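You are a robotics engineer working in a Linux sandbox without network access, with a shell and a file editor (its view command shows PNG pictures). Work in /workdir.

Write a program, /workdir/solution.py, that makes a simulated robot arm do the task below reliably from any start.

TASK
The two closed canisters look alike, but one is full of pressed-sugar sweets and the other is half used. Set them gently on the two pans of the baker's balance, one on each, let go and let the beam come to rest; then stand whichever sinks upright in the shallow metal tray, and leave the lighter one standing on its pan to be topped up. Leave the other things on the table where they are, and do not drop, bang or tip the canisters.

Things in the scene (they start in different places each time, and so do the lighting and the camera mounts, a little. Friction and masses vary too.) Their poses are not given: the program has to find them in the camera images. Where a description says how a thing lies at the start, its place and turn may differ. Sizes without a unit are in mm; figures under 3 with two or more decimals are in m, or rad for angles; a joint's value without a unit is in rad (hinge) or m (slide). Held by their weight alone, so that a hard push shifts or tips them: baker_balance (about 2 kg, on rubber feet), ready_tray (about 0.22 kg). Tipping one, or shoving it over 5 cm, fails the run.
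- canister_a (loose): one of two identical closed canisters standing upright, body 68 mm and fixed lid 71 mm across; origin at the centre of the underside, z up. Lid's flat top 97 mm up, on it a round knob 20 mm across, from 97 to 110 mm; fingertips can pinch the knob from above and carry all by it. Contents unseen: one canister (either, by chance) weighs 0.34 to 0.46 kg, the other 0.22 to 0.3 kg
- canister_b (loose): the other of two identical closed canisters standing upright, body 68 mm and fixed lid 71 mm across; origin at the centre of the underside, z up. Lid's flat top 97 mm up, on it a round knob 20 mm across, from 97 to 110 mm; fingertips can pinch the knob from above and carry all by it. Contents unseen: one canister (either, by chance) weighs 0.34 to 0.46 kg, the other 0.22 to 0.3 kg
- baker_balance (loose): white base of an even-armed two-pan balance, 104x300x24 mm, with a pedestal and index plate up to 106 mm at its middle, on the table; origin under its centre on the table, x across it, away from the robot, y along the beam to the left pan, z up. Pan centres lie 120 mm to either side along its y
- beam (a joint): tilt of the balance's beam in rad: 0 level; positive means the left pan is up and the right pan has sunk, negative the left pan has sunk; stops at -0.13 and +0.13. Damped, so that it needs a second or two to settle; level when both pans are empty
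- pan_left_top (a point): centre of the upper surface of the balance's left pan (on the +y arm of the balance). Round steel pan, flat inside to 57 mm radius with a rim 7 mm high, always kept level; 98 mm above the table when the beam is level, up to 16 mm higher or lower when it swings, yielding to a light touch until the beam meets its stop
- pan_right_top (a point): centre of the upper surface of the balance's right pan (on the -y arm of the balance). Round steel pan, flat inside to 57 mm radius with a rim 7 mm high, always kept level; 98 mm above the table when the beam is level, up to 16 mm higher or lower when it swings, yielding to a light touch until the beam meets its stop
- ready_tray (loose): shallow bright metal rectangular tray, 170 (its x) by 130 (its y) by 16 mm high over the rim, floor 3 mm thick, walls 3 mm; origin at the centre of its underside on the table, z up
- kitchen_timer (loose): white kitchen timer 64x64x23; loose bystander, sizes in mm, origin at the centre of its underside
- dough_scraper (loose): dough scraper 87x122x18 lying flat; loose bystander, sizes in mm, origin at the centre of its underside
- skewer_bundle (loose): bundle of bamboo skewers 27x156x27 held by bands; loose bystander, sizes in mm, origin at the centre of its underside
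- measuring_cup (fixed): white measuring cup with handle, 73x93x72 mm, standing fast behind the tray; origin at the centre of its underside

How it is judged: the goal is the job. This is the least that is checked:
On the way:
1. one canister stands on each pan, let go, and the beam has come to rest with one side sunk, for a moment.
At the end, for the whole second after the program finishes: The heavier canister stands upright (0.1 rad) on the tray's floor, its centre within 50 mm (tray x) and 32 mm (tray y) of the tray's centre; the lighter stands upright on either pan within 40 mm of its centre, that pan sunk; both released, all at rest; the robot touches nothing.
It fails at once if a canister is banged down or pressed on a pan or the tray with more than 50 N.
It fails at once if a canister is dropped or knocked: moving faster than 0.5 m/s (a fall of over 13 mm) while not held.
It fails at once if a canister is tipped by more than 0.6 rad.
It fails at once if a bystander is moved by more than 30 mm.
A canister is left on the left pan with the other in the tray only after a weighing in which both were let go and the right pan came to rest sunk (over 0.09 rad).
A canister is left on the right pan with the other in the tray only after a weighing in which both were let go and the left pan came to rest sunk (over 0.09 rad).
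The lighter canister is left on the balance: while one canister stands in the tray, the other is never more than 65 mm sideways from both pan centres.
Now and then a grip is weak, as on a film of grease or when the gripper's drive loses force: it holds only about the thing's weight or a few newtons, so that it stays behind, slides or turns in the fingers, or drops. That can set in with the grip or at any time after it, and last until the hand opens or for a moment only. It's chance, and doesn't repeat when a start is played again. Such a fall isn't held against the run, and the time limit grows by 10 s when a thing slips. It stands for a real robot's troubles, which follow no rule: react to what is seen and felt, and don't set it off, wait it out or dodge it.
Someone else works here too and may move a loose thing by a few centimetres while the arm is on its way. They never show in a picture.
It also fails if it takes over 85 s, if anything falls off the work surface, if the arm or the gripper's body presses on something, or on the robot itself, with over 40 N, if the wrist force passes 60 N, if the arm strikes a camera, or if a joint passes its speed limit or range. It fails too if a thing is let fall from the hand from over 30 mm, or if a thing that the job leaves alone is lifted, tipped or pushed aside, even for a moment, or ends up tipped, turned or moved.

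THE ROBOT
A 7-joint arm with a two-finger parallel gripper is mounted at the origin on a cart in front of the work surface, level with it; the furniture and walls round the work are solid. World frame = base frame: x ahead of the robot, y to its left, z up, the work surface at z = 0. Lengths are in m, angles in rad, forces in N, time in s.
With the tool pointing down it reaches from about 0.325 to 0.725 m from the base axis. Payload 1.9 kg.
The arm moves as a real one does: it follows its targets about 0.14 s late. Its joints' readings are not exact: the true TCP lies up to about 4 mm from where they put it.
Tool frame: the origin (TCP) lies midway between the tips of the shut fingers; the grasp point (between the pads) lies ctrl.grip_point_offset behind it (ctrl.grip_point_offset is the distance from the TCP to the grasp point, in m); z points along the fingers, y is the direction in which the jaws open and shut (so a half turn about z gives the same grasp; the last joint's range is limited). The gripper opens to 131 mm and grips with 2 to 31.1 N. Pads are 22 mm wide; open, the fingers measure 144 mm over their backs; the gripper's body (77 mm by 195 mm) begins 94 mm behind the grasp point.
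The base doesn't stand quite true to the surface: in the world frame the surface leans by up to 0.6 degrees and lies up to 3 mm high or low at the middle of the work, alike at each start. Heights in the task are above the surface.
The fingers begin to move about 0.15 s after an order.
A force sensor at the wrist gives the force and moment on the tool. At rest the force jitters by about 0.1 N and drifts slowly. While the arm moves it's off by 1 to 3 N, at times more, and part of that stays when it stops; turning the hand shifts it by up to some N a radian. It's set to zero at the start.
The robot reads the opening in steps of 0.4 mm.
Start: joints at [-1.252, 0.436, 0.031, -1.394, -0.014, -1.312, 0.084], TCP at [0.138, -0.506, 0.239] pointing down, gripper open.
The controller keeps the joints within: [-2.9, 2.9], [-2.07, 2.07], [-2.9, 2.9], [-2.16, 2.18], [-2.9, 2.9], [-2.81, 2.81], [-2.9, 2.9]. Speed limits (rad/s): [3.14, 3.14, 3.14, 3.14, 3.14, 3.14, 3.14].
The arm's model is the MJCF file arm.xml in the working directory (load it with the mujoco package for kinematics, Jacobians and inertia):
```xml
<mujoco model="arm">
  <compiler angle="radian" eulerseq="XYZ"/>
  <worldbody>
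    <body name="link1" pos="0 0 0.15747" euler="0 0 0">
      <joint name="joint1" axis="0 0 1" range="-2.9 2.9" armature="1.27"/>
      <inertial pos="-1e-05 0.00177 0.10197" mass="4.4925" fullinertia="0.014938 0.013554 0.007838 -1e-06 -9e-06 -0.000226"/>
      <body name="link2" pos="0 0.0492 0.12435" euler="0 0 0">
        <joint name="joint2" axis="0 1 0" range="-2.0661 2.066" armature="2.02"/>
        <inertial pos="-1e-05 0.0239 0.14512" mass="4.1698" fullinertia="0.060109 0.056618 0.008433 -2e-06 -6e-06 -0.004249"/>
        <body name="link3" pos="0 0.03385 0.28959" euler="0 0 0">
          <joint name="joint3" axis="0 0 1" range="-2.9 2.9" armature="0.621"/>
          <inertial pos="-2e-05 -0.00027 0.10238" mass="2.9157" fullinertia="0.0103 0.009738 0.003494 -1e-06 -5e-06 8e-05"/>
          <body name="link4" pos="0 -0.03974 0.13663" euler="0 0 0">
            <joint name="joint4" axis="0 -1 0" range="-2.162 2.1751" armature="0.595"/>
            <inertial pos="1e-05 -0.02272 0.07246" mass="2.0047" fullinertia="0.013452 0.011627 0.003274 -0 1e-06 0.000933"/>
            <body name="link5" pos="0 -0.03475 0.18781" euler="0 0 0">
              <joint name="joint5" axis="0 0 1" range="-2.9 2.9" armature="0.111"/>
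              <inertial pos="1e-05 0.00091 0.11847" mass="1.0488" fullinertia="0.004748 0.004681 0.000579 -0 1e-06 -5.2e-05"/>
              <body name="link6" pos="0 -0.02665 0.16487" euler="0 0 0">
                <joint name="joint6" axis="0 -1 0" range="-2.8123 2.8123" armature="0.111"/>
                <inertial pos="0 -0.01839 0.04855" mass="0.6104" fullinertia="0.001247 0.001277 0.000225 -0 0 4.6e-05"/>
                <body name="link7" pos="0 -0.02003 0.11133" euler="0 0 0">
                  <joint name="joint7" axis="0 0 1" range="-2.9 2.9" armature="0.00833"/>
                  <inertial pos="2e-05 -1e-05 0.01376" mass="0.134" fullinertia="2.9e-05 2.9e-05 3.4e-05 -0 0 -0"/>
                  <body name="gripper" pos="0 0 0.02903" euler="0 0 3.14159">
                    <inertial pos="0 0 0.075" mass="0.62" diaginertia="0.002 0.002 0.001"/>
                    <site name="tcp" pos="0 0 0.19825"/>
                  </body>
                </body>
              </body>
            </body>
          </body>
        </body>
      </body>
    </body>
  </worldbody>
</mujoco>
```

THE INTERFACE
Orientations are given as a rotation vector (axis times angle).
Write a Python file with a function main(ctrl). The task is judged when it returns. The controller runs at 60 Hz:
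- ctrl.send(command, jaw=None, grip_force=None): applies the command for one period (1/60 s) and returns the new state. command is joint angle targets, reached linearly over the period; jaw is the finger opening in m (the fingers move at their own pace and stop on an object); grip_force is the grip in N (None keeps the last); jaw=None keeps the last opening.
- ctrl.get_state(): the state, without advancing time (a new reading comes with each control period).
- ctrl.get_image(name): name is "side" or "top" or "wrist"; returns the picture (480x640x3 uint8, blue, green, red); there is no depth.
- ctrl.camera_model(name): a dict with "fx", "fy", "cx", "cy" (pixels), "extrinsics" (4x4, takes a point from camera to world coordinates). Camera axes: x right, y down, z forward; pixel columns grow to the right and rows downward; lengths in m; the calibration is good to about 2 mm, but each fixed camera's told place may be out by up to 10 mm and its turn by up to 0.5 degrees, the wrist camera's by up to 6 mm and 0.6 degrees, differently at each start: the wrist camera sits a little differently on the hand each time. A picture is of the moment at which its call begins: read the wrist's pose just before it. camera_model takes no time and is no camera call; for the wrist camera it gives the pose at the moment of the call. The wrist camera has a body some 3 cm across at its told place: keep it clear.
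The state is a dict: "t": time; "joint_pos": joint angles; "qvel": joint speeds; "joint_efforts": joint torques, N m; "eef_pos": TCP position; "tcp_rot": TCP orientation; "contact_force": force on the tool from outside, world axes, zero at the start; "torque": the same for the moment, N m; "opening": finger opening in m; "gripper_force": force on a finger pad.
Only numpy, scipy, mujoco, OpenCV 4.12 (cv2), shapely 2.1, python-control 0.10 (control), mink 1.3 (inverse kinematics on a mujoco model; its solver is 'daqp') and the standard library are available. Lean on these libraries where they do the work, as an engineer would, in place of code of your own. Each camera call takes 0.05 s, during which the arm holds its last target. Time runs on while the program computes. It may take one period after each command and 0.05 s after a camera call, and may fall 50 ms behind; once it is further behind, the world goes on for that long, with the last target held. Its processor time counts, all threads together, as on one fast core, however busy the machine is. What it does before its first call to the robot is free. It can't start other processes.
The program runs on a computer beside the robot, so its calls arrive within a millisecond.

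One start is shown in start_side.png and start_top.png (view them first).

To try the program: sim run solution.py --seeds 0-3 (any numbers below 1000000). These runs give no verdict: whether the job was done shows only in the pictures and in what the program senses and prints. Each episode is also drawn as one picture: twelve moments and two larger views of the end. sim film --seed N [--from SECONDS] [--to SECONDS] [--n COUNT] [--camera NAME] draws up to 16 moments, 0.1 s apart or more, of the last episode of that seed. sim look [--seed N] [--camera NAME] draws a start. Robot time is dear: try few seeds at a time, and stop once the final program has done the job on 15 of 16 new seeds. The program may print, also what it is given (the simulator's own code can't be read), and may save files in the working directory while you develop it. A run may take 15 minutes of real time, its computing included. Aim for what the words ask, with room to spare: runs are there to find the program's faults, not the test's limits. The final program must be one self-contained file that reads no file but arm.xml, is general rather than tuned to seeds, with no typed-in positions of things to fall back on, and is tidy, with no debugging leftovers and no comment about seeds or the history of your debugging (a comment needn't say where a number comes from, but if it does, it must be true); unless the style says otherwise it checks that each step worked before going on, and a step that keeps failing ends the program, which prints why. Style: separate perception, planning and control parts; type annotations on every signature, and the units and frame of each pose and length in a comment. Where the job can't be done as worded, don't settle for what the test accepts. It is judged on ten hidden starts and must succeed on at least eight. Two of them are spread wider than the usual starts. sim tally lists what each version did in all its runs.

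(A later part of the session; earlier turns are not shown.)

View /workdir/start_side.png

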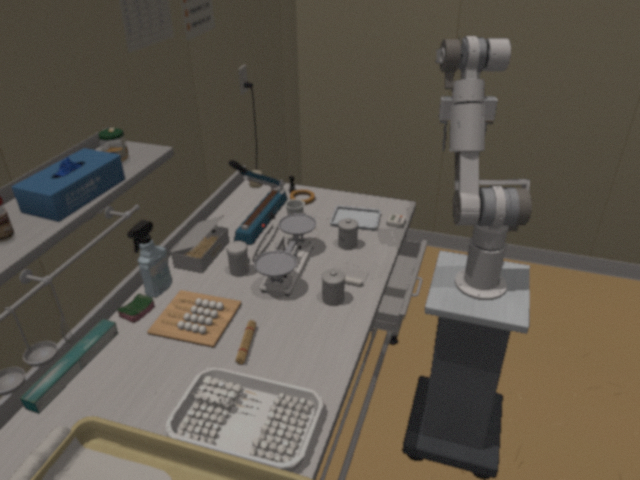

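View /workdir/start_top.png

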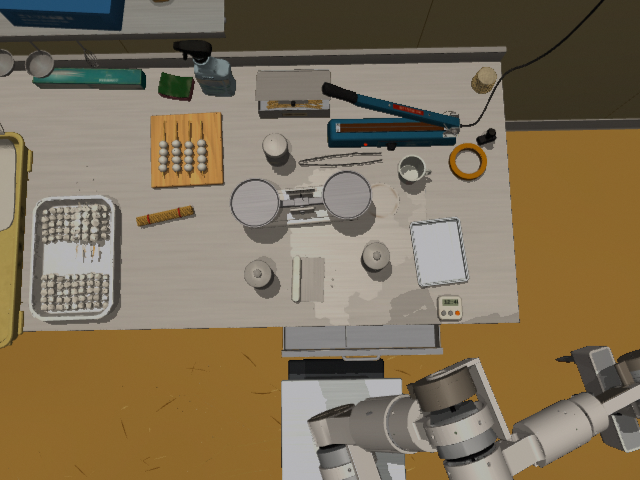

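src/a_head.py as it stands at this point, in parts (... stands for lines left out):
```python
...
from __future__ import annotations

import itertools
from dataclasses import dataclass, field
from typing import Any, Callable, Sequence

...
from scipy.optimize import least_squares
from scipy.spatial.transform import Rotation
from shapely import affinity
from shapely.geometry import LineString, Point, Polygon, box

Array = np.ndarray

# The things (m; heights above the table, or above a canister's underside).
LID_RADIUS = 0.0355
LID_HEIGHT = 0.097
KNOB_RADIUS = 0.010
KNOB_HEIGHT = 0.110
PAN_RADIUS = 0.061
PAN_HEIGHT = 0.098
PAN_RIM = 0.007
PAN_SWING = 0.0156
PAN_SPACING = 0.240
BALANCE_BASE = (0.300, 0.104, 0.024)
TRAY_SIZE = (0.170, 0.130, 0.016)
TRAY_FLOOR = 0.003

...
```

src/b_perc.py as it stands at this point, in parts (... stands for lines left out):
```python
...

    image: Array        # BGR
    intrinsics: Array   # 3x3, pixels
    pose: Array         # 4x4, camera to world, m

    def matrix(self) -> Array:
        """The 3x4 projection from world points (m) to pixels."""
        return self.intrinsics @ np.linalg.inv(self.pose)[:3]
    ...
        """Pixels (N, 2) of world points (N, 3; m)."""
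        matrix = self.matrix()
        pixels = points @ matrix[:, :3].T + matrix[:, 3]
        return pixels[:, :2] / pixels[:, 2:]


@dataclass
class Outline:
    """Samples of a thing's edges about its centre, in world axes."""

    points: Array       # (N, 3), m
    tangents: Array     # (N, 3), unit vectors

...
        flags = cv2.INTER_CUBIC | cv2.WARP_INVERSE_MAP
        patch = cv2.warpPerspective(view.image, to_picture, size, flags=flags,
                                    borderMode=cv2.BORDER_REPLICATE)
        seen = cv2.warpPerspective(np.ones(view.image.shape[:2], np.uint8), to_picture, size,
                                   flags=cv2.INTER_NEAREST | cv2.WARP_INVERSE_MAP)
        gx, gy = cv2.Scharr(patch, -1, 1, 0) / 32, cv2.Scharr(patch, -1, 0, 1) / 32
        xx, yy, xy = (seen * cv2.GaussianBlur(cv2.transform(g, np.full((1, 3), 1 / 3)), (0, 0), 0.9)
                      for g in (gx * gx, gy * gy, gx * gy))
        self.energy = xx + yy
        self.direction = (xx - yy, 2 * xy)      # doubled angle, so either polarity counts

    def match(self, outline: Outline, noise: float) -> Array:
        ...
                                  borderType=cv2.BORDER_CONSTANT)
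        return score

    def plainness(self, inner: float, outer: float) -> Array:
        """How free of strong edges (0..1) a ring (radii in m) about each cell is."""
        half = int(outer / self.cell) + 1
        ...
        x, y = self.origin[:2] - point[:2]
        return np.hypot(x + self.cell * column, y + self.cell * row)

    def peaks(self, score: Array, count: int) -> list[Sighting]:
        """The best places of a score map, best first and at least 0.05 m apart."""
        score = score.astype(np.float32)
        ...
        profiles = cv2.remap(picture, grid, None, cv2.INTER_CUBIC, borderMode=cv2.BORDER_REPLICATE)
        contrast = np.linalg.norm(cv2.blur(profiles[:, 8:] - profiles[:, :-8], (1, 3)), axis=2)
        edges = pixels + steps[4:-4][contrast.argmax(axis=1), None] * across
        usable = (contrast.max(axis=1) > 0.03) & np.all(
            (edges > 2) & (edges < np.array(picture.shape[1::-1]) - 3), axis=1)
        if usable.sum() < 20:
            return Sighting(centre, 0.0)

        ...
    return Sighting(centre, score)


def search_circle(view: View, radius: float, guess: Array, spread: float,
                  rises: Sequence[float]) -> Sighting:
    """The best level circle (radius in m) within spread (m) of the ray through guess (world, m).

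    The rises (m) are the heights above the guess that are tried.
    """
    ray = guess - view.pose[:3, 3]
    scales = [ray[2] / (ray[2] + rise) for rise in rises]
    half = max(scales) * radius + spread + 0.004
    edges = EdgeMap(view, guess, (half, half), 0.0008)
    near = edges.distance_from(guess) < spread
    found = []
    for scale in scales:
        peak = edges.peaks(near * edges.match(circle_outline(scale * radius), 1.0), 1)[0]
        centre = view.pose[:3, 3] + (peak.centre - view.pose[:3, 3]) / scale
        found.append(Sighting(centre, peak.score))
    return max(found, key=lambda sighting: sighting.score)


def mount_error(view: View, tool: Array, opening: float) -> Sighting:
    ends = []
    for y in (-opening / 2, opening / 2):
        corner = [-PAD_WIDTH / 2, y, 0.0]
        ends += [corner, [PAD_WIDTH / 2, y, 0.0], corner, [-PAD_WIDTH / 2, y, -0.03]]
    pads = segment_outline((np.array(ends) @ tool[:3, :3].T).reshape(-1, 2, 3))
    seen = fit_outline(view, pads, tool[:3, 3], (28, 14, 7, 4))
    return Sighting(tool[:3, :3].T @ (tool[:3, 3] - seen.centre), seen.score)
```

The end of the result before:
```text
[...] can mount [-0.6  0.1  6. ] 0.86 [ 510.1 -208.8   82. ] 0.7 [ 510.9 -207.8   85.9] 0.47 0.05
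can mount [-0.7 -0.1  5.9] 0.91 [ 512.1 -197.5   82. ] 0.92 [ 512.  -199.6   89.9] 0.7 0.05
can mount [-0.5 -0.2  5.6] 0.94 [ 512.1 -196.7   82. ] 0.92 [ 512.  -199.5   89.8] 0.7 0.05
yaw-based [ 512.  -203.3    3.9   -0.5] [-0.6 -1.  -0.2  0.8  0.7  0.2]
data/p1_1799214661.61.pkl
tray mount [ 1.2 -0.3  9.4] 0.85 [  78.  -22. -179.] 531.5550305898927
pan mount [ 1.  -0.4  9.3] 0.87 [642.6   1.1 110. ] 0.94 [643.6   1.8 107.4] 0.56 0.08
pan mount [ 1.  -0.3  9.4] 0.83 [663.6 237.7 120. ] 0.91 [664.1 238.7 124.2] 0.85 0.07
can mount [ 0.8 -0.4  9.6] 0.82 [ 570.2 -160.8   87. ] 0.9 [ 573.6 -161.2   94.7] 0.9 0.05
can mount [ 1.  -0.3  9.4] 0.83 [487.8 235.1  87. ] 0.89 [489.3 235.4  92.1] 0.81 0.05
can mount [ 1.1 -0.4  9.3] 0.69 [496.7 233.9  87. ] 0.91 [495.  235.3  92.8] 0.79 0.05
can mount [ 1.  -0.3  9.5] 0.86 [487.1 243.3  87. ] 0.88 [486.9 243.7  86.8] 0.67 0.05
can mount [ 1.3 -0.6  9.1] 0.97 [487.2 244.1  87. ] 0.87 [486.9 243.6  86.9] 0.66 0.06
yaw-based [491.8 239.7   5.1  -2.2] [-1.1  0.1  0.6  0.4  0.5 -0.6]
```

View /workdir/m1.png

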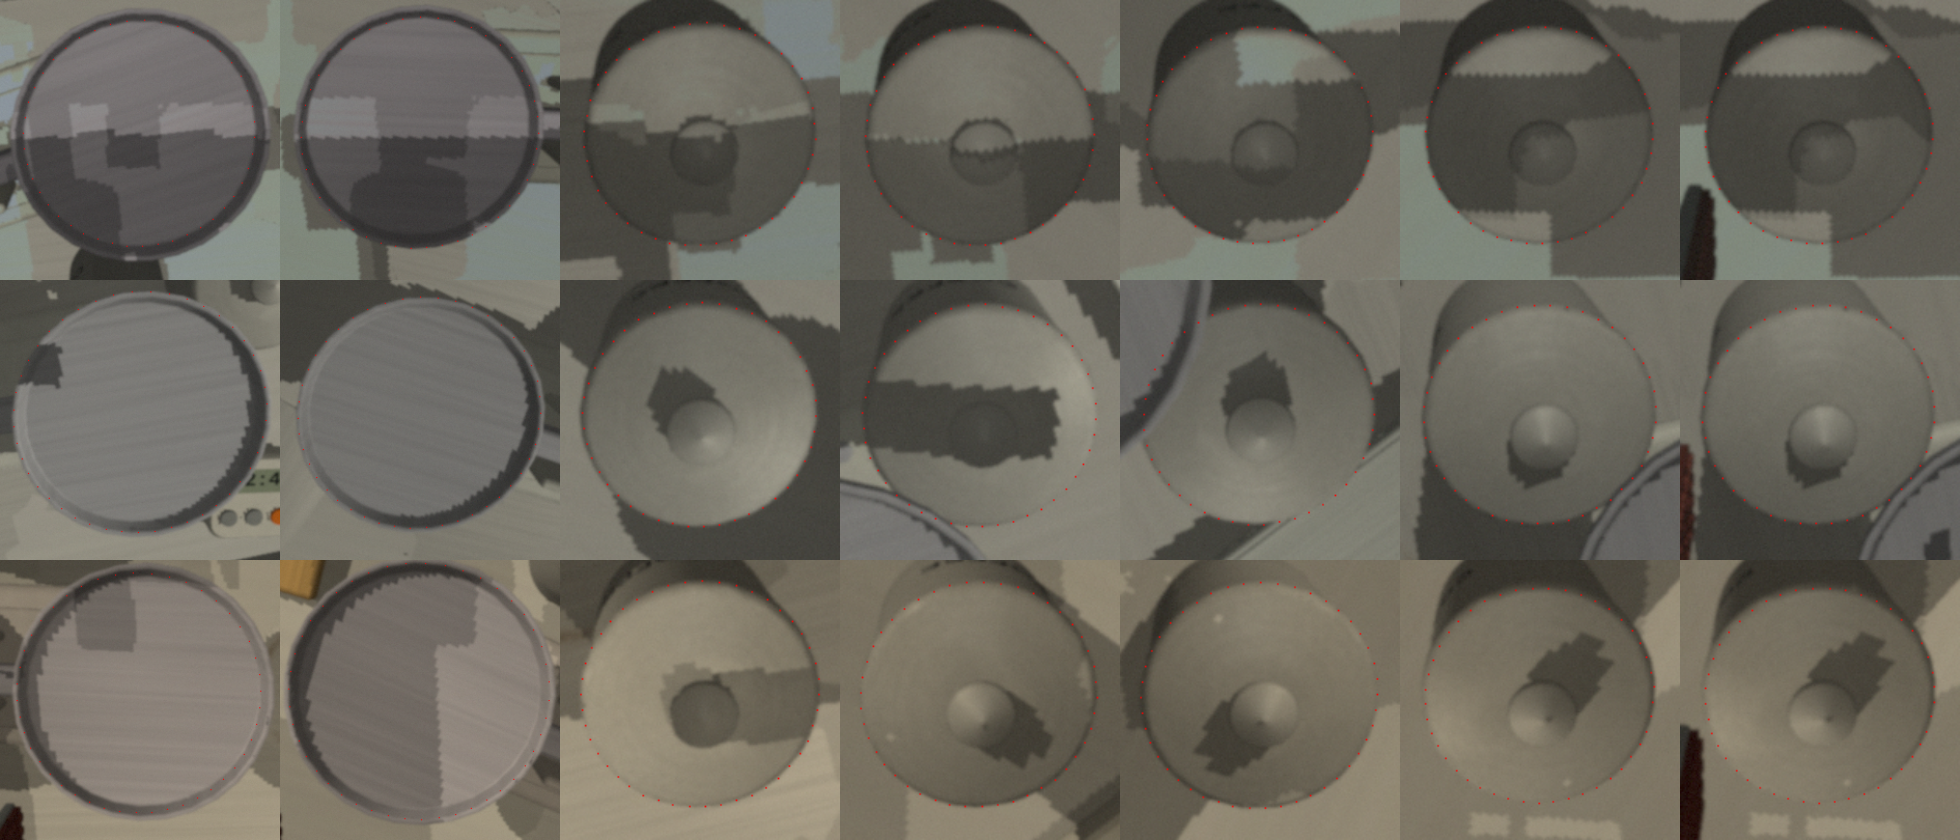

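```bash
cd /workdir; python - <<'E'
import pickle,glob,numpy as np
for f in sorted(glob.glob('data/p1*')):
    log,_=pickle.load(open(f,'rb'));F=np.array([l[2]['contact_force'][2] for l in log]);print(np.round(F[::20],1))
    P=np.array([l[0] for l in log]);Q=np.array([l[2]['eef_pos'] for l in log]);print([ (k,np.abs(P[:-k]-Q[k:]).max(0).round(4)) for k in (7,8,9)])
print([round(l[2]['opening'],3) for l in log[-66::3]])
s=open('src/a_head.py').read()
s=s.replace("LID_HEIGHT =","LID_EDGE_RADIUS = 0.0336        # the lid's edge as the wrist camera sees it\nLID_HEIGHT =").replace("PAN_RADIUS = 0.061","PAN_RADIUS = 0.064              # over the rim\nPAN_EDGE_RADIUS = 0.060         # middle of the rim")
s=s.replace("UP = np","FINGER_THICKNESS = 0.012\nCAMERA_BOX = (0.0, -0.045, 0.100, 0.005)    # x and y bounds of the wrist camera and its bracket\nCAMERA_START = 0.150            # behind the TCP\nUP = np")
s+='''class Setback(StepFailed):
    """A step went wrong in a way that another try may mend."""


'''
open('src/a_head.py','w').write(s)
s=open('src/b_perc.py').read()
s=s[:s.index('def search_circle')]
s=s.replace('''    pose: Array         # 4x4, camera to world, m
''','''    pose: Array         # 4x4, camera to world, m
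    clear: Array        # 1 for the pixels that may be used, 0 for the hidden ones
''').replace('''pixels[:, 2:]

''','''pixels[:, 2:]

    def hide(self, points: Array) -> None:
        """Leave out the pixels covered by the convex hull of points (world, m)."""
        hull = cv2.convexHull(np.round(self.project(points)).astype(np.int32))
        cv2.fillConvexPoly(self.clear, hull, 0)

''',1)
s=s.replace('''        seen = cv2.warpPerspective(np.ones(view.image.shape[:2], np.uint8), to_picture, size,
                                   flags=cv2.INTER_NEAREST | cv2.WARP_INVERSE_MAP)
''','''        seen = cv2.warpPerspective(view.clear, to_picture, size,
                                   flags=cv2.INTER_NEAREST | cv2.WARP_INVERSE_MAP)
''').replace("        self.energy = xx + yy\n","        self.seen = seen.astype(np.float32)\n        self.energy = xx + yy\n")
a=s.index('    def match');b=s.index('    def plainness')
s=s[:a]+'''    def match(self, outline: Outline, noise: float, least_seen: float = 1.0) -> Array:
        """How well (-1..1) the visible part of an outline fits about each cell.

        noise is in grey levels per cell. The score shrinks where a share of the outline
        smaller than least_seen is in view.
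        """
        half = int(np.abs(outline.points).max() / self.cell) + 2
        column, row = np.round(outline.points[:, :2].T / self.cell).astype(int) + half
        normal = 2 * np.arctan2(outline.tangents[:, 0], -outline.tangents[:, 1])

        def along_outline(values: Array, weights: Array) -> Array:
            """The weighted mean of a map along the outline about each cell."""
            kernel = np.zeros((2 * half + 1, 2 * half + 1), np.float32)
            np.add.at(kernel, (row, column), weights / len(weights))
            return cv2.filter2D(values, -1, kernel, borderType=cv2.BORDER_CONSTANT)

        cosine, sine = (part / (self.energy + noise ** 2) for part in self.direction)
        score = along_outline(cosine, np.cos(normal)) + along_outline(sine, np.sin(normal))
        if least_seen < 1:
            score /= np.maximum(along_outline(self.seen, np.ones_like(normal)), least_seen)
        return score

'''+s[b:]
a=s.index('        usable = (contrast');b=s.index('        if usable.sum()')
s=s[:a]+'''        in_view = cv2.remap(view.clear, grid, None, cv2.INTER_NEAREST).all(axis=1)
        usable = in_view & (contrast.max(axis=1) > 0.03)
'''+s[b:]
s+='''def search_circle(view: View, radius: float, guess: Array, spread: float,
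                  rises: Sequence[float], count: int = 1) -> list[Sighting]:
    """The best level circles (radius in m) within spread (m) of the ray through guess (world, m).

    The rises (m) are the heights above the guess that are tried.
    """
    eye = view.pose[:3, 3]
    depth = eye[2] - guess[2]
    scales = [depth / (depth - rise) for rise in rises]
    half = max(scales) * radius + spread + 0.004
    edges = EdgeMap(view, guess, (half, half), 0.0008)
    scores = np.array([edges.match(circle_outline(scale * radius), 1.0, 0.6) for scale in scales])
    found = edges.peaks(scores.max(axis=0) * (edges.distance_from(guess) < spread), count)
    for sighting in found:
        scale = scales[edges.best_layer(scores, sighting.centre)]
        sighting.centre = eye + (sighting.centre - eye) / scale
    return found


def find_lid(view: View, guess: Array, spread: float, play: float) -> Sighting | None:
    """The centre of a knobbed lid near guess (world, m), in a wrist picture.

    It may lie up to spread (m) to the side and play (m) higher or lower.
    """
    rises = np.linspace(-play, play, 2 * round(play / 0.005) + 1)
    best, best_score = None, 0.0
    for lid in search_circle(view, LID_EDGE_RADIUS, guess, spread, rises, count=2):
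        knob = search_circle(view, KNOB_RADIUS, lid.centre + 0.007 * UP, 0.005, (-0.015, 0.0))[0]
        if lid.score > 0.45 and knob.score > 0.2 and lid.score + knob.score > best_score:
            best, best_score = lid, lid.score + knob.score
    if best is None:
        return None
    fine = fit_outline(view, circle_outline(LID_EDGE_RADIUS), best.centre, (4, 3))
    return Sighting(fine.centre, best.score)


def find_pan(view: View, guess: Array, spread: float) -> Sighting | None:
    """The centre of a pan's rim within spread (m) of guess (world, m), at the guess's height."""
    half = PAN_RADIUS + spread + 0.004
    edges = EdgeMap(view, guess, (half, half), 0.0012)
    score = np.mean([edges.match(circle_outline(PAN_EDGE_RADIUS + step), 1.0, 0.25)
                     for step in (-0.002, 0.0, 0.002)], axis=0)
    pan = edges.peaks(score * (edges.distance_from(guess) < spread), 1)[0]
    return pan if pan.score > 0.55 else None


def best_tray(edges: EdgeMap, allowed: Array, yaws: Array, least_seen: float) -> Sighting:
    """The best fit of the tray's rim among the allowed cells and the yaws (world, rad)."""
    scores = np.array([edges.match(tray_outline(yaw), 1.5, least_seen) for yaw in yaws])
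    tray = edges.peaks(scores.max(axis=0) * allowed, 1)[0]
    tray.yaw = float(yaws[edges.best_layer(scores, tray.centre)])
    return tray


def find_tray(view: View, guess: Sighting, spread: float) -> Sighting | None:
    """The centre of the tray's rim within spread (m) of an earlier sighting."""
    half = np.hypot(*TRAY_SIZE[:2]) / 2 + spread
    edges = EdgeMap(view, guess.centre, (half, half), 0.002)
    tray = best_tray(edges, edges.distance_from(guess.centre) < spread,
                     guess.yaw + np.linspace(-0.4, 0.4, 17), 0.55)
    return tray if tray.score > 0.5 else None


def find_mount_error(view: View, tool: Array, opening: float) -> Array | None:
    """How far the wrist camera sits from its told place (tool frame, m), from the pads' edges.

    tool is the 4x4 pose of the TCP in the world and opening the gap between the pads (m).
    """
    ends = []
    for y in (-opening / 2, opening / 2):
        corner = [-PAD_WIDTH / 2, y, 0.0]
        ends += [corner, [PAD_WIDTH / 2, y, 0.0], corner, [-PAD_WIDTH / 2, y, -0.03]]
    pads = segment_outline((np.array(ends) @ tool[:3, :3].T).reshape(-1, 2, 3))
    seen = fit_outline(view, pads, tool[:3, 3], (28, 14, 7, 4))
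    error = tool[:3, :3].T @ (tool[:3, 3] - seen.centre)
    return error if seen.score > 0.75 and np.linalg.norm(error) < 0.015 else None


def hide_fingers(view: View, tool: Array, opening: float) -> None:
    """Leave the fingers out of a wrist picture; tool is the TCP's world pose, opening in m."""
    across = (-PAD_WIDTH / 2 - 0.002, PAD_WIDTH / 2 + 0.002)
    profile = ((-0.001, 0.002), (0.008, 0.002), (-0.001, -0.1), (0.018, -0.1))  # tool y and z, m
    for side in (-1, 1):
        corners = np.array([[x, side * (opening / 2 + y), z] for x in across for y, z in profile])
        view.hide(corners @ tool[:3, :3].T + tool[:3, 3])


def hide_canister(view: View, foot: Array) -> None:
    """Leave out of a picture the canister whose underside's centre is at foot (world, m)."""
    ring = circle_outline(LID_RADIUS + 0.002).points + foot
    view.hide(np.vstack([ring, ring + LID_HEIGHT * UP]))


@dataclass
class Survey:
    """What the top camera shows."""

    pans: Array             # (2, 2): world x, y of the right and the left pan, m
    tray: Sighting
    lids: list[Sighting]    # likeliest first
    jars: list[Sighting]    # round things of a canister's size, the canisters among them


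def survey_table(view: View) -> Survey:
    """Find the pans, the tray and the canisters in a top picture."""
    def within_reach(height: float, cell: float) -> tuple[EdgeMap, Array]:
        """Edges ahead of the robot at a height (m), with cells of cell (m), and those in reach."""
        edges = EdgeMap(view, np.array([REACH[1] / 2 + 0.1, 0.0, height]),
                        (REACH[1] / 2, REACH[1]), cell)
        radius = edges.distance_from(np.zeros(3))
        return edges, (radius > REACH[0]) & (radius < REACH[1])

    high, allowed = within_reach(PAN_HEIGHT + PAN_RIM, 0.0015)
    rings = high.peaks(high.match(circle_outline(PAN_EDGE_RADIUS), 1.5) * allowed, 5)
    pairs = [(a, b) for a, b in itertools.combinations(rings, 2)
             if abs(np.linalg.norm(a.centre - b.centre) - PAN_SPACING) < 0.012 and b.score > 0.45]
    if not pairs:
        raise Setback("the balance is not to be seen")
    pair = max(pairs, key=lambda two: two[0].score + two[1].score)
    pans = np.array(sorted((pan.centre[:2] for pan in pair), key=lambda xy: xy[1]))

    low, _ = within_reach(LID_HEIGHT - 0.003, 0.0015)
    roundness = np.maximum(low.match(circle_outline(LID_RADIUS), 1.5), 0) * allowed
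    knob = np.maximum(cv2.dilate(high.match(circle_outline(KNOB_RADIUS), 1.5), None), 0)
    lids = low.peaks(np.sqrt(roundness * knob) * low.plainness(0.018, 0.028), 4)
    jars = [jar for jar in low.peaks(roundness, 7) if jar.score > 0.58]

    tray = best_tray(*within_reach(TRAY_SIZE[2] - 0.002, 0.002), np.radians(np.arange(0, 180, 4)), 1)
    if tray.score < 0.5:
        raise Setback("the tray is not to be seen")
    return Survey(pans, tray, lids, jars)


'''
s=s.replace('''    def peaks(''','''    def best_layer(self, scores: Array, point: Array) -> int:
        """Which of a stack of score maps is highest at a point (world, m)."""
        column, row = np.round((point - self.origin)[:2] / self.cell).astype(int)
        return int(scores[:, row, column].argmax())

    def peaks(''')
open('src/b_perc.py','w').write(s)
E
cat > src/c_plan.py <<'E'
# ======================================================================================
# Planning
# ======================================================================================

GRIP_HEIGHT = 0.052     # TCP above the underside of a held canister, m
OPEN_JAW = 0.098        # m
HOVER_HEIGHT = 0.140    # TCP above the underside of a canister that it looks at, m
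CARRY_HEIGHT = 0.138    # underside of a carried canister above the table, m
PAN_NAMES = ("right", "left")


@dataclass(eq=False)
class Canister:
    """What is known about one canister."""

    foot: Array             # centre of the underside, world, m
    pan: int | None = None  # index of the pan that it stands on


@dataclass
class Obstacle:
    """An upright prism to keep clear of."""

    shape: Polygon          # world x, y, m
    top: float              # world z, m


@dataclass
class Scene:
    """What is known about the table."""

    pans: Array             # (2, 2): world x, y of the right and the left pan, m
    tray: Sighting
    canisters: list[Canister]
    jars: list[Array]       # world x, y of other round things, m
    sunk: int | None = None  # index of the lower pan; None while the beam is level

    @classmethod
    def from_survey(cls, survey: Survey) -> Scene:
        """The scene at the start, with both canisters on the table."""
        canisters = [Canister(np.r_[lid.centre[:2], 0.0]) for lid in survey.lids[:2]]
        jars = [jar.centre[:2] for jar in survey.jars
                if all(level_distance(jar.centre, can.foot) > 0.04 for can in canisters)]
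        return cls(survey.pans, survey.tray, canisters, jars)

    def other(self, canister: Canister) -> Canister:
        """The second canister."""
        return self.canisters[1 - self.canisters.index(canister)]

    def pan_top(self, pan: int) -> Array:
        """The centre of a pan's upper surface (world, m)."""
        swing = 0.0 if self.sunk is None else -PAN_SWING if self.sunk == pan else PAN_SWING
        return np.r_[self.pans[pan], PAN_HEIGHT + swing]

    def obstacles(self, handled: Canister | None) -> list[Obstacle]:
        """Everything known that stands tall, but for the canister being handled."""
        found = [Obstacle(Point(xy).buffer(PAN_RADIUS), PAN_HEIGHT + PAN_SWING + PAN_RIM)
                 for xy in self.pans]
        found.append(Obstacle(LineString(self.pans).buffer(0.04), PAN_HEIGHT + PAN_SWING))
        found += [Obstacle(Point(xy).buffer(0.05), KNOB_HEIGHT) for xy in self.jars]
        found += [Obstacle(Point(can.foot[:2]).buffer(LID_RADIUS), can.foot[2] + KNOB_HEIGHT)
                  for can in self.canisters if can is not handled]
        return found


def level_distance(a: Array, b: Array) -> float:
    """Distance (m) between two world points, ignoring their heights."""
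    return float(np.linalg.norm(a[:2] - b[:2]))


def bearing(point: Array) -> float:
    """Heading (world, rad) of a point (world, m) from the base axis."""
    return float(np.arctan2(point[1], point[0]))


def hand_clearance(tcp: Array, yaw: float, obstacles: Sequence[Obstacle]) -> float:
    """The least level gap (m) of the open hand at tcp (world, m) and yaw; negative on overlap."""
    finger_reach = OPEN_JAW / 2 + FINGER_THICKNESS
    body_x, body_y = np.array(HAND_BODY) / 2
    parts = ((box(-PAD_WIDTH / 2, -finger_reach, PAD_WIDTH / 2, finger_reach), 0.0),
             (box(-body_x, -body_y, body_x, body_y), HAND_BODY_START),
             (box(*CAMERA_BOX), CAMERA_START))
    to_world = [np.cos(yaw), np.sin(yaw), np.sin(yaw), -np.cos(yaw), tcp[0], tcp[1]]
    gap = np.inf
    for part, start in parts:
        shape = affinity.affine_transform(part, to_world)
        for obstacle in obstacles:
            if obstacle.top + 0.015 > tcp[2] + start:
                gap = min(gap, shape.distance(obstacle.shape)
                          or -shape.intersection(obstacle.shape).area / PAD_WIDTH)
    return gap


def choose_yaw(foot: Array, obstacles: Sequence[Obstacle]) -> float:
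    """The hand's yaw (world, rad) with room round a canister standing at foot (world, m)."""
    def merit(turn: float) -> float:
        """Clearance (m) up to what is ample, less a little for the turn (rad) of the wrist."""
        gap = hand_clearance(foot + GRIP_HEIGHT * UP, bearing(foot) + turn, obstacles)
        return min(gap, 0.03) - 0.004 * abs(turn)

    return bearing(foot) + max(np.linspace(-1.8, 1.8, 25), key=merit)


def choose_loading(scene: Scene) -> tuple[Canister, int]:
    """The next canister to set on the balance, and the index of its pan.

    The canister nearer the balance goes first, while no loaded pan is in the hand's way.
    """
    for canister in scene.canisters:
        if canister.pan is not None:
            return scene.other(canister), 1 - canister.pan
    first = min(scene.canisters, key=lambda can: min(level_distance(can.foot, xy) for xy in scene.pans))
    second = scene.other(first)
    return first, min((0, 1), key=lambda pan: level_distance(first.foot, scene.pans[pan])
                      + level_distance(second.foot, scene.pans[1 - pan]))


def step_clear_of_pans(foot: Array, scene: Scene) -> Array:
    """The shift (world, m) that gives a canister at foot (world, m) room to pass the pans' rims."""
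    away = foot[:2] - min(scene.pans, key=lambda xy: level_distance(xy, foot))
    distance = np.linalg.norm(away)
    return np.r_[away / distance * max(0.0, PAN_RADIUS + LID_RADIUS + 0.010 - distance), 0.0]


def tray_spot(scene: Scene) -> Array:
    """Where to stand a canister in the tray (world, m): the middle, or near it beside a pan."""
    middle = np.r_[scene.tray.centre[:2], TRAY_FLOOR]
    return middle + np.clip(step_clear_of_pans(middle, scene), -0.015, 0.015)


def plan_travel(start: Array, goal: Array, obstacles: Sequence[Obstacle]) -> list[Array]:
    """TCP waypoints (world, m) that take the empty hand from start to goal over everything."""
    track = LineString([start[:2], goal[:2]])
    tops = [obstacle.top for obstacle in obstacles if obstacle.shape.distance(track) < 0.09]
    height = max(tops + [KNOB_HEIGHT]) + 0.03
    return [np.r_[start[:2], max(start[2], height)], np.r_[goal[:2], max(goal[2], height)], goal]


def plan_carry(start: Array, goal: Array, obstacles: Sequence[Obstacle]) -> list[Array]:
    """Level TCP waypoints (world, m) that take a held canister from start to goal.

    The route goes round what is too tall, and keeps over the bare table where that costs
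    little, since a canister that slips out there lands upright.
    """
    tall = [obstacle.shape for obstacle in obstacles if obstacle.top > CARRY_HEIGHT - 0.01]
    uneven = unary_union([obstacle.shape.buffer(LID_RADIUS + 0.01) for obstacle in obstacles])
    middle = (start + goal) / 2
    inwards = -np.r_[middle[:2], 0.0] / np.linalg.norm(middle[:2])

    def cost(route: list[Array]) -> float:
        """Length (m) of a route, with surcharges for passing over or close to things."""
        track = LineString([point[:2] for point in [start] + route])
        squeeze = sum(max(0.0, 0.085 - track.distance(shape)) for shape in tall)
        squeeze += max(0.0, REACH[0] + 0.07 - track.distance(Point(0, 0)))
        return track.length + 1.5 * track.intersection(uneven).length + 100 * squeeze

    detours = np.arange(0.0, 0.21, 0.04)
    routes = [[start + share * (goal - start) + first * inwards,
               goal - share * (goal - start) + second * inwards, goal]
              for share in (0.05, 0.3) for first in detours for second in detours]
    return min(routes, key=cost)


E
cat > src/d_ctrl.py <<'E'
# ======================================================================================
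# Control
# ======================================================================================

PERIOD = 1 / 60         # s
GRIP_FORCE = 28.0       # N
TURN_SPEED = 1.7        # peak rate of the hand's yaw, rad/s
TOUCH_SPEED = 0.014     # m/s

Guard = Callable[[], bool]


class Arm:
    """Cartesian moves of the downward hand, and the robot's senses."""

    def __init__(self, ctrl: Any) -> None:
        """Take over the robot where it stands."""
        model = mujoco.MjModel.from_xml_path("arm.xml")
        model.joint("joint4").range[1] = -0.25      # the elbow never straightens, rad
        self.ctrl = ctrl
        self.state = ctrl.get_state()
        self.configuration = mink.Configuration(model, self.state["joint_pos"])
        self.tcp_task = mink.FrameTask("tcp", "site", position_cost=1.0, orientation_cost=0.15)
        self.posture_task = mink.PostureTask(model, cost=[0, 0, 0.02, 0, 0, 0, 0])
        self.posture_task.set_target(np.zeros(7))
        speeds = {model.joint(index).name: 2.4 for index in range(model.njnt)}  # rad/s
        self.limits = [mink.ConfigurationLimit(model, gain=0.2, min_distance_from_limits=0.03),
                       mink.VelocityLimit(model, speeds)]
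        tool = self.tool_pose()
        self.target = tool[:3, 3]                               # commanded TCP, world, m
        self.yaw = float(np.arctan2(tool[1, 0], tool[0, 0]))    # commanded, world, rad
        self.lifts: deque[float] = deque([0.0], maxlen=30)      # recent upward forces, N
        self.mount_errors: list[Array] = []                     # tool frame, m

    def tool_pose(self) -> Array:
        """The measured 4x4 pose of the TCP in the world (m)."""
        pose = np.eye(4)
        pose[:3, :3] = Rotation.from_rotvec(self.state["tcp_rot"]).as_matrix()
        pose[:3, 3] = self.state["eef_pos"]
        return pose

    def upward_force(self, periods: int) -> float:
        """The force on the tool along world z (N), averaged over the last periods."""
        return float(np.mean(list(self.lifts)[-periods:]))

    def step(self, jaw: float | None = None) -> None:
        """Command the present target for one period; jaw is a new finger opening (m)."""
        down = mink.SO3.from_z_radians(self.yaw) @ mink.SO3.from_x_radians(np.pi)
        self.tcp_task.set_target(mink.SE3.from_rotation_and_translation(down, self.target))
        velocity = mink.solve_ik(self.configuration, [self.tcp_task, self.posture_task], PERIOD,
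                                 "daqp", damping=1e-4, limits=self.limits)
        self.configuration.integrate_inplace(velocity, PERIOD)
        self.state = self.ctrl.send(self.configuration.q, jaw=jaw, grip_force=GRIP_FORCE)
        self.lifts.append(self.state["contact_force"][2])

    def hold(self, duration: float, guard: Guard | None = None) -> bool:
        """Keep the target for a duration (s); False if the guard cut that short."""
        for _ in range(round(duration / PERIOD)):
            self.step()
            if guard and guard():
                return False
        return True

    def move(self, waypoints: Sequence[Array], speed: float, yaw: float | None = None,
             guard: Guard | None = None, settle: float = 0.25) -> bool:
        """Pass smoothly through TCP waypoints (world, m) while turning to yaw (world, rad).

        speed (m/s) is the peak, settle (s) the wait for the arm to catch up. False if the
        guard cut the move short.
        """
        points = np.vstack([self.target, *waypoints])
        arc = np.r_[0.0, np.cumsum(np.linalg.norm(np.diff(points, axis=0), axis=1) + 1e-9)]
        turn = 0.0 if yaw is None else yaw - self.yaw
        duration = max(np.pi / 2 * max(arc[-1] / speed, abs(turn) / TURN_SPEED),
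                       2.2 * np.sqrt(arc[-1]), 0.2)
        share = (1 - np.cos(np.linspace(0, np.pi, round(duration / PERIOD)))) / 2
        poses = np.c_[interp1d(arc, points, axis=0)(share * arc[-1]), self.yaw + share * turn]
        poses = np.pad(poses, ((7, 7), (0, 0)), mode="edge")
        for pose in gaussian_filter1d(poses, 3.5, axis=0, mode="nearest", radius=7):
            self.target, self.yaw = pose[:3], pose[3]
            if not self.hold(PERIOD, guard):
                return False
        return self.hold(settle, guard)

    def creep_down(self, lowest: float, guard: Guard) -> bool:
        """Sink slowly until the guard fires; False if the TCP gets to lowest (world z, m) first."""
        while self.target[2] > lowest:
            self.target = self.target - TOUCH_SPEED * PERIOD * UP
            if not self.hold(PERIOD, guard):
                self.stop_sinking()
                return True
        return False

    def stop_sinking(self) -> None:
        """Take the target back to the height that the lagging arm has reached."""
        self.target = np.r_[self.target[:2], self.state["eef_pos"][2]]

    def open_hand(self) -> None:
        """Open the fingers clear of a canister."""
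        self.step(jaw=OPEN_JAW)
        if self.hold(2.0, lambda: abs(self.state["opening"] - OPEN_JAW) < 0.003):
            raise StepFailed("the hand does not open")

    def close_hand(self) -> bool:
        """Shut the fingers; True if they press on something of a canister's width."""
        self.step(jaw=0.0)
        self.hold(1.2, self.grips_canister)
        self.hold(0.25)
        return self.grips_canister()

    def spans_canister(self) -> bool:
        """Whether the fingers stand a canister's width apart."""
        return abs(self.state["opening"] - 2 * LID_RADIUS) < 0.005

    def grips_canister(self) -> bool:
        """Whether the fingers press firmly on something of a canister's width."""
        return self.spans_canister() and self.state["gripper_force"] > 0.5 * GRIP_FORCE

    def picture(self, name: str) -> View:
        """A picture from the named camera, with its told calibration."""
        self.state = self.ctrl.get_state()
        model = self.ctrl.camera_model(name)
        image = self.ctrl.get_image(name).astype(np.float32)
        intrinsics = np.array([[model["fx"], 0, model["cx"]], [0, model["fy"], model["cy"]], [0, 0, 1]])
        return View(image, intrinsics, np.array(model["extrinsics"]), np.ones(image.shape[:2], np.uint8))

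    def wrist_picture(self, calibrate: bool = False) -> View:
        """A wrist picture without the fingers and with the camera's place corrected.

        With calibrate, which needs an empty hand, the picture also refines that correction.
        """
        view = self.picture("wrist")
        view.image = cv2.GaussianBlur(view.image, (0, 0), 0.8)
        tool, opening = self.tool_pose(), self.state["opening"]
        if calibrate and (error := find_mount_error(view, tool, opening)) is not None:
            self.mount_errors.append(error)
        if self.mount_errors:
            view.pose[:3, 3] += tool[:3, :3] @ np.median(self.mount_errors, axis=0)
        hide_fingers(view, tool, opening)
        return view


E
cat > src/e_job.py <<'E'
# ======================================================================================
# The job
# ======================================================================================

TRAVEL_SPEED = 0.55     # m/s
CARRY_SPEED = 0.30      # m/s
SEARCH_SPREAD = 0.065   # how far from its last known place a thing is sought, m
MAX_SETBACKS = 6


@dataclass
class Load:
    """A canister in the hand."""

    canister: Canister
    hang: float             # its underside below the TCP, m
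    empty_force: float      # world z reading of the wrist sensor without it, N
    weight: float = 0.0     # N


class Job:
    """The steps of the task, each checked before the next."""

    def __init__(self, arm: Arm) -> None:
        """Survey the table from where the arm starts, out of the top camera's way."""
        self.arm = arm
        self.lookout = (arm.target, arm.yaw)    # TCP (world, m) and yaw (world, rad)
        self.scene = Scene.from_survey(survey_table(arm.picture("top")))
        self.heavier: Canister | None = None
        self.astray: Canister | None = None     # a canister whose place is in doubt
        arm.wrist_picture(calibrate=True)
        arm.step(jaw=OPEN_JAW)

    def report(self, message: str) -> None:
        """Print a line of progress."""
        print(f"[{self.arm.state['t']:5.1f} s] {message}")

    def run(self) -> None:
        """Do the task, taking it up again after each setback."""
        for _ in range(MAX_SETBACKS):
            try:
                if self.astray:
                    self.recover(self.astray)
                while self.heavier is None:
                    if any(canister.pan is None for canister in self.scene.canisters):
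                        self.load_pan(*choose_loading(self.scene))
                    else:
                        self.heavier = self.read_balance()
                if not self.in_tray(self.heavier):
                    self.serve(self.heavier)
                return
            except Setback as setback:
                self.report(f"setback: {setback}")
        raise StepFailed("too many setbacks")

    # ----- looking -----

    def hover(self, foot: Array, yaw: float) -> None:
        """Bring the empty hand, at yaw (world, rad), over a canister at foot (world, m)."""
        route = plan_travel(self.arm.target, foot + HOVER_HEIGHT * UP, self.scene.obstacles(None))
        self.arm.move(route, TRAVEL_SPEED, yaw, settle=0.3)

    def sight_canister(self, canister: Canister, play: float = 0.02) -> None:
        """Update the places of the canister under the empty hand and of a pan close to it.

        play (m) is how far the canister's height may differ from the known one.
        """
        view = self.arm.wrist_picture(calibrate=len(self.arm.mount_errors) < 5)
        lid = find_lid(view, canister.foot + LID_HEIGHT * UP, SEARCH_SPREAD, play)
        if lid is None:
            self.astray = canister
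            raise Setback("a canister is not where it was expected")
        canister.foot = lid.centre - LID_HEIGHT * UP
        hide_canister(view, canister.foot)
        pan = self.scene.nearest_pan(canister.foot)
        if level_distance(self.scene.pans[pan], canister.foot) < 0.17:
            self.sight_pan(view, pan)

    def sight_pan(self, view: View, pan: int) -> Array | None:
        """Update the balance's place from one pan; that pan's top (world, m) if it was seen."""
        rim = find_pan(view, self.scene.pan_top(pan) + PAN_RIM * UP, SEARCH_SPREAD)
        if rim is None:
            return None
        self.scene.pans = self.scene.pans + rim.centre[:2] - self.scene.pans[pan]
        return self.scene.pan_top(pan)

    def sight_tray(self, view: View) -> Array | None:
        """Update the tray's place; the spot for a canister (world, m) if the tray was seen."""
        tray = find_tray(view, self.scene.tray, SEARCH_SPREAD)
        if tray is None:
            return None
        self.scene.tray = tray
        return tray_spot(self.scene)

    def sight_load(self, view: View, load: Load) -> float:
        """Update how low the held canister hangs; how far (m) it has slid since the last look."""
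        tcp = self.arm.state["eef_pos"]
        lid = find_lid(view, tcp + (LID_HEIGHT - load.hang - 0.015) * UP, 0.025, 0.03)
        slide = 0.0 if lid is None else tcp[2] - lid.centre[2] + LID_HEIGHT - load.hang
        load.hang += slide
        return slide

    def in_tray(self, canister: Canister) -> bool:
        """Whether a canister was last seen standing well inside the tray."""
        tray = self.scene.tray
        x, y, z = Rotation.from_rotvec(-tray.yaw * UP).apply(canister.foot - tray.centre)
        return abs(x) < 0.042 and abs(y) < 0.024 and z < 0.005

    def recover(self, canister: Canister) -> None:
        """Find a canister again: under the hand if it is there, else with the top camera."""
        if not self.seek(canister, canister.foot):
            place, yaw = self.lookout
            self.arm.move(plan_travel(self.arm.target, place, self.scene.obstacles(None)), TRAVEL_SPEED, yaw)
            survey = survey_table(self.arm.picture("top"))
            self.scene.pans, self.scene.tray = survey.pans, survey.tray
            places = [lid.centre for lid in survey.lids
                      if level_distance(lid.centre, self.scene.other(canister).foot) > 0.06]
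            if not any(self.seek(canister, place) for place in places[:2]):
                raise StepFailed("a canister is nowhere to be seen standing upright")
        self.astray = None

    def seek(self, canister: Canister, place: Array) -> bool:
        """Look for a canister near a place (world, m), on the table or on a pan."""
        scene, other = self.scene, self.scene.other(canister)
        pan = scene.nearest_pan(place)
        heights = [0.005] + [PAN_HEIGHT] * (level_distance(place, scene.pans[pan]) < 0.11)
        self.hover(np.r_[place[:2], heights[-1] + 0.025], bearing(place))
        view = self.arm.wrist_picture()
        lids = [find_lid(view, np.r_[place[:2], height + LID_HEIGHT], 0.09, 0.03) for height in heights]
        lids = [lid for lid in lids if lid and level_distance(lid.centre, other.foot) > 0.05]
        if not lids:
            return False
        canister.foot = max(lids, key=lambda lid: lid.score).centre - LID_HEIGHT * UP
        canister.pan = None
        if canister.foot[2] > PAN_HEIGHT / 2:
            scene.sunk = pan if canister.foot[2] < PAN_HEIGHT else 1 - pan
            hide_canister(view, canister.foot)
            self.sight_pan(view, pan)
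            if level_distance(canister.foot, scene.pans[pan]) < PAN_PLAY:
                canister.pan = pan
        return True

    # ----- handling -----

    def reach_round(self, canister: Canister) -> None:
        """Line the open hand up over a canister and lower it to the grip."""
        arm, scene = self.arm, self.scene
        yaw = choose_yaw(canister.foot, scene.obstacles(canister))
        for _ in range(4):
            self.hover(canister.foot, yaw)
            self.sight_canister(canister)
            yaw = choose_yaw(canister.foot, scene.obstacles(canister))
            if level_distance(canister.foot, arm.target) < 0.02 and abs(yaw - arm.yaw) < 0.5:
                break
        else:
            raise Setback("the hand cannot be lined up with a canister")
        above = np.r_[canister.foot[:2], arm.target[2]]
        arm.move([above], CARRY_SPEED, yaw, settle=0.0)
        free = arm.upward_force(10)
        if not arm.move([canister.foot + GRIP_HEIGHT * UP], 0.14,
                        guard=lambda: arm.upward_force(2) > free + 4.0):
            arm.stop_sinking()
            arm.move([above], CARRY_SPEED)
            raise Setback("the fingers met something on the way down")

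    def pick(self, canister: Canister) -> Load:
        """Grip a canister and raise it just off its support, checking that it comes along."""
        arm = self.arm
        self.reach_round(canister)
        load = Load(canister, GRIP_HEIGHT, arm.upward_force(6))
        if not arm.close_hand():
            self.let_go(load)
            raise Setback("the fingers did not get a firm grip")
        self.sight_load(arm.wrist_picture(), load)
        grip = arm.target
        on_balance = canister.foot[2] > PAN_HEIGHT / 2
        arm.move([grip + (0.008 + 2 * PAN_SWING * on_balance) * UP], 0.04, settle=0.3)
        load.weight = load.empty_force - arm.upward_force(6)
        slide = self.sight_load(arm.wrist_picture(), load)
        if slide > 0.004 or load.weight < 1.2 or not arm.grips_canister():
            if arm.spans_canister():
                self.touch_down(load, grip[2] - 0.002)
            self.let_go(load)
            self.astray = canister
            raise Setback(f"the canister slid {slide * 1000:.0f} mm in the fingers")
        if on_balance:
            self.scene.unload(canister)
        self.report(f"picked up a canister of {load.weight:.1f} N")
        return load

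    def haul(self, load: Load, waypoints: Sequence[Array], speed: float,
             yaw: float | None = None, settle: float = 0.25) -> None:
        """Move as Arm.move does, but stop if the canister leaves the fingers."""
        arm = self.arm
        if not arm.move(waypoints, speed, yaw, lambda: not arm.spans_canister(), settle):
            load.canister.foot = np.r_[arm.state["eef_pos"][:2], 0.0]
            self.astray = load.canister
            arm.hold(0.4)
            arm.open_hand()
            arm.move([arm.target + 0.06 * UP], CARRY_SPEED)
            raise Setback("the canister slipped out of the fingers")

    def carry(self, load: Load, spot: Array, sight: Callable[[View], Array | None]) -> Array:
        """Bring the held canister to just above a spot (world, m) and return the spot.

        sight finds the spot anew in a wrist picture, since it may have been moved.
        """
        arm, canister = self.arm, load.canister
        if canister.foot[2] < PAN_HEIGHT / 2 and (step := step_clear_of_pans(canister.foot, self.scene)).any():
            self.haul(load, [arm.target + step], 0.05, settle=0.0)
        height = CARRY_HEIGHT + load.hang
        self.haul(load, [np.r_[arm.target[:2], height]], CARRY_SPEED, settle=0.0)
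        for _ in range(4):
            obstacles = self.scene.obstacles(canister)
            route = plan_carry(arm.target, np.r_[spot[:2], height], obstacles)
            self.haul(load, route, CARRY_SPEED, choose_yaw(spot, obstacles))
            view = arm.wrist_picture()
            self.sight_load(view, load)
            hide_canister(view, arm.state["eef_pos"] - load.hang * UP)
            seen = sight(view)
            if seen is None:
                self.report("NOT SEEN")
                continue
            spot = seen
            if level_distance(spot, arm.target) < 0.02:
                break
        self.haul(load, [np.r_[spot[:2], height], spot + (load.hang + 0.010) * UP], 0.2)
        return spot

    def touch_down(self, load: Load, lowest: float) -> bool:
        """Lower the canister until its weight is borne; False if not by lowest (TCP's world z, m)."""
        arm = self.arm
        borne = arm.upward_force(6) + 0.9 * load.weight
        return arm.creep_down(lowest, lambda: arm.upward_force(3) > borne or not arm.spans_canister())

    def let_go(self, load: Load) -> None:
        """Open the hand and draw it up clear of the canister."""
        arm = self.arm
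        load.canister.foot = arm.target - load.hang * UP
        arm.open_hand()
        arm.move([load.canister.foot + (HOVER_HEIGHT + 0.005) * UP], 0.25)

    def set_down(self, load: Load, lowest: float) -> None:
        """Stand the held canister on what is below it, at lowest (world z, m) or above."""
        if not self.touch_down(load, lowest + load.hang - 0.015):
            raise StepFailed("nothing bears the canister where it should stand")
        self.let_go(load)

    # ----- the steps -----

    def load_pan(self, canister: Canister, pan: int) -> None:
        """Stand a canister on the pan of that index."""
        load = self.pick(canister)
        self.carry(load, self.scene.pan_top(pan), lambda view: self.sight_pan(view, pan))
        self.set_down(load, PAN_HEIGHT - PAN_SWING)
        if self.scene.sunk is None:
            self.scene.sunk = pan
        canister.foot[2] = PAN_HEIGHT
        self.sight_canister(canister, play=0.03)
        miss = level_distance(canister.foot, self.scene.pans[pan])
        if miss > PAN_PLAY:
            raise Setback("the canister stands off the middle of its pan")
        canister.pan = pan
        self.report(f"it stands on the {PAN_NAMES[pan]} pan, {miss * 1000:.0f} mm from the middle")

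    def resting_height(self, canister: Canister) -> float:
        """Watch a canister on its pan until it is still; its underside's height (world z, m)."""
        canister.foot[2] = PAN_HEIGHT
        self.hover(canister.foot + PAN_SWING * UP, choose_yaw(canister.foot, self.scene.obstacles(canister)))
        self.sight_canister(canister, play=0.03)
        for _ in range(10):
            before = canister.foot[2]
            self.arm.hold(0.5)
            self.sight_canister(canister)
            if abs(canister.foot[2] - before) < 0.001:
                return float(canister.foot[2])
        raise Setback("the beam does not come to rest")

    def read_balance(self) -> Canister:
        """The canister whose pan has sunk once the beam is at rest."""
        near, far = sorted(self.scene.canisters, key=lambda can: level_distance(can.foot, self.arm.target))
        drop = self.resting_height(near) - self.resting_height(far)
        if abs(drop) < PAN_SWING:
            raise Setback("neither pan has clearly sunk")
        heavier = far if drop > 0 else near
        self.scene.sunk = heavier.pan
        self.report(f"the {PAN_NAMES[heavier.pan]} pan rests {abs(drop) * 1000:.0f} mm below the other")
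        return heavier

    def serve(self, canister: Canister) -> None:
        """Stand a canister in the tray."""
        load = self.pick(canister)
        self.carry(load, tray_spot(self.scene), self.sight_tray)
        self.set_down(load, TRAY_FLOOR)
        self.sight_canister(canister)
        view = self.arm.wrist_picture()
        hide_canister(view, canister.foot)
        self.sight_tray(view)
        if not self.in_tray(canister):
            raise Setback("the canister does not stand well inside the tray")
        miss = level_distance(canister.foot, self.scene.tray.centre)
        self.report(f"it stands in the tray, {miss * 1000:.0f} mm from the middle")


def main(ctrl: Any) -> None:
    """Do the task with the given controller, or say why it was given up."""
    cv2.setNumThreads(1)
    try:
        job = Job(Arm(ctrl))
        job.run()
        job.report("done")
    except StepFailed as failure:
        print(f"gave up: {failure}")
E
python - <<'E'
s=open('src/a_head.py').read()
s=s.replace("from dataclasses import dataclass, field","from collections import deque\nfrom dataclasses import dataclass").replace("Polygon, box\n","Polygon, box\nfrom shapely.ops import unary_union\n").replace("BALANCE_BASE = (0.300, 0.104, 0.024)\n","")
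open('src/a_head.py','w').write(s)
s=open('src/c_plan.py').read()
s=s.replace("PAN_NAMES","PAN_PLAY = 0.020        # how far off its middle a canister still stands flat in a pan, m\nPAN_NAMES")
s=s.replace('''    def pan_top(''','''    def nearest_pan(self, point: Array) -> int:
        """The index of the pan nearer to a point (world, m)."""
        return int(np.linalg.norm(self.pans - point[:2], axis=1).argmin())

    def unload(self, canister: Canister) -> None:
        """Note that a canister has left the balance, so that the other one, if on it, sinks."""
        other = self.other(canister)
        canister.pan, self.sunk = None, other.pan
        if other.pan is not None:
            other.foot[2] = PAN_HEIGHT - PAN_SWING

    def pan_top(''').replace("min(scene.pans, key=lambda xy: level_distance(xy, foot))","scene.pans[scene.nearest_pan(foot)]")
open('src/c_plan.py','w').write(s)
E
cat > src/z_dev.py <<'E'


import pickle, time
_main=main; _L=[]; _I=[]; _T=[0]; _E=[]
np.set_printoptions(precision=1,suppress=True)
def _wrap(n):
    f=globals()[n]
    def g(*a,**k):
        r=f(*a,**k)
        d=None if r is None else (r*1e3 if isinstance(r,np.ndarray) else (r.centre*1e3,round(r.score,2)))
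        _E.append(f"{_T[0]:.1f} img{len(_I)-1} {n} {d}"); _I[-1]['res'].append((n,r and (r.centre.copy(),r.score,r.yaw) if not isinstance(r,np.ndarray) else None,a[0].matrix()))
        _I[-1]['clear']=np.packbits(a[0].clear); _I[-1]['pose']=a[0].pose.copy()
        return r
    globals()[n]=g
for _n in ('find_lid','find_pan','find_tray','find_mount_error'): _wrap(_n)
class _C:
    def __init__(s,c): s.c=c
    def get_state(s): return s.c.get_state()
    def camera_model(s,n): return s.c.camera_model(n)
    def get_image(s,n):
        st=s.c.get_state();m=s.c.camera_model(n);im=s.c.get_image(n);_T[0]=st['t'];_I.append(dict(n=n,s=st,m=m,im=im,res=[]));return im
    def send(s,q,**k):
        st=s.c.send(q,**k);_L.append(st);return st
def main(ctrl):
    try:_main(_C(ctrl))
    finally:
        n=f'data/r_{time.time():.2f}.pkl';print(n);pickle.dump((_L,_I,_E),open(n,'wb'))
E
cat > build.sh <<'E'
cd /workdir; cat src/[a-e]_*.py > solution.py; cat solution.py src/z_dev.py > dev.py
E
cat > show.py <<'E'
import sys,pickle,glob,cv2,numpy as np
from solution import *
f=sys.argv[1] if len(sys.argv)>1 else sorted(glob.glob('data/r_*'))[-1]
L,I,E=pickle.load(open(f,'rb'));print('\n'.join(E));O=[]
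for k,i in enumerate(I):
    im=i['im'].copy()
    if 'clear' in i: c=np.unpackbits(i['clear']).reshape(480,640);cv2.drawContours(im,cv2.findContours(1-c,cv2.RETR_LIST,1)[0],-1,(255,128,0),1)
    for n,r,P in i['res']:
        if not r:continue
        o={'find_lid':circle_outline(LID_EDGE_RADIUS),'find_pan':circle_outline(.06),'find_tray':tray_outline(r[2])}[n]
        u=(o.points[::3]+r[0])@P[:,:3].T+P[:,3]
        for p in u[:,:2]/u[:,2:]:cv2.circle(im,(int(p[0]),int(p[1])),2,(0,0,255),-1)
    cv2.putText(im,f"{k} t={i['s']['t']:.1f}",(5,30),0,1,(0,255,255),2);O.append(cv2.resize(im,(320,240),interpolation=cv2.INTER_AREA))
while len(O)%6:O.append(O[0]*0)
cv2.imwrite('m1.png',np.vstack([np.hstack(O[i:i+6]) for i in range(0,len(O),6)]))
W=1900;G=np.full((800,W,3),255,np.uint8);t=np.array([s['t'] for s in L])
for j,(v,lo,hi) in enumerate([([s['eef_pos'][2] for s in L],0,.3),([s['contact_force'][2] for s in L],-6,14),([s['opening'] for s in L],0,.14),([s['gripper_force'] for s in L],0,40)]):
    cv2.polylines(G,[np.c_[t/t[-1]*W,200*j+200-(np.array(v)-lo)/(hi-lo)*200].astype(np.int32)],False,(200,0,0));cv2.line(G,(0,200*j),(W,200*j),(0,0,0));cv2.putText(G,f"{['z','Fz','open','grip'][j]} {lo}..{hi}",(5,200*j+15),0,.5,(0,0,0))
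for x in range(0,int(t[-1]),5):cv2.putText(G,str(x),(int(x/t[-1]*W),795),0,.5,(0,0,255))
cv2.imwrite('m2.png',G)
E
sh build.sh; sim run dev.py --seeds 0; python show.py
```

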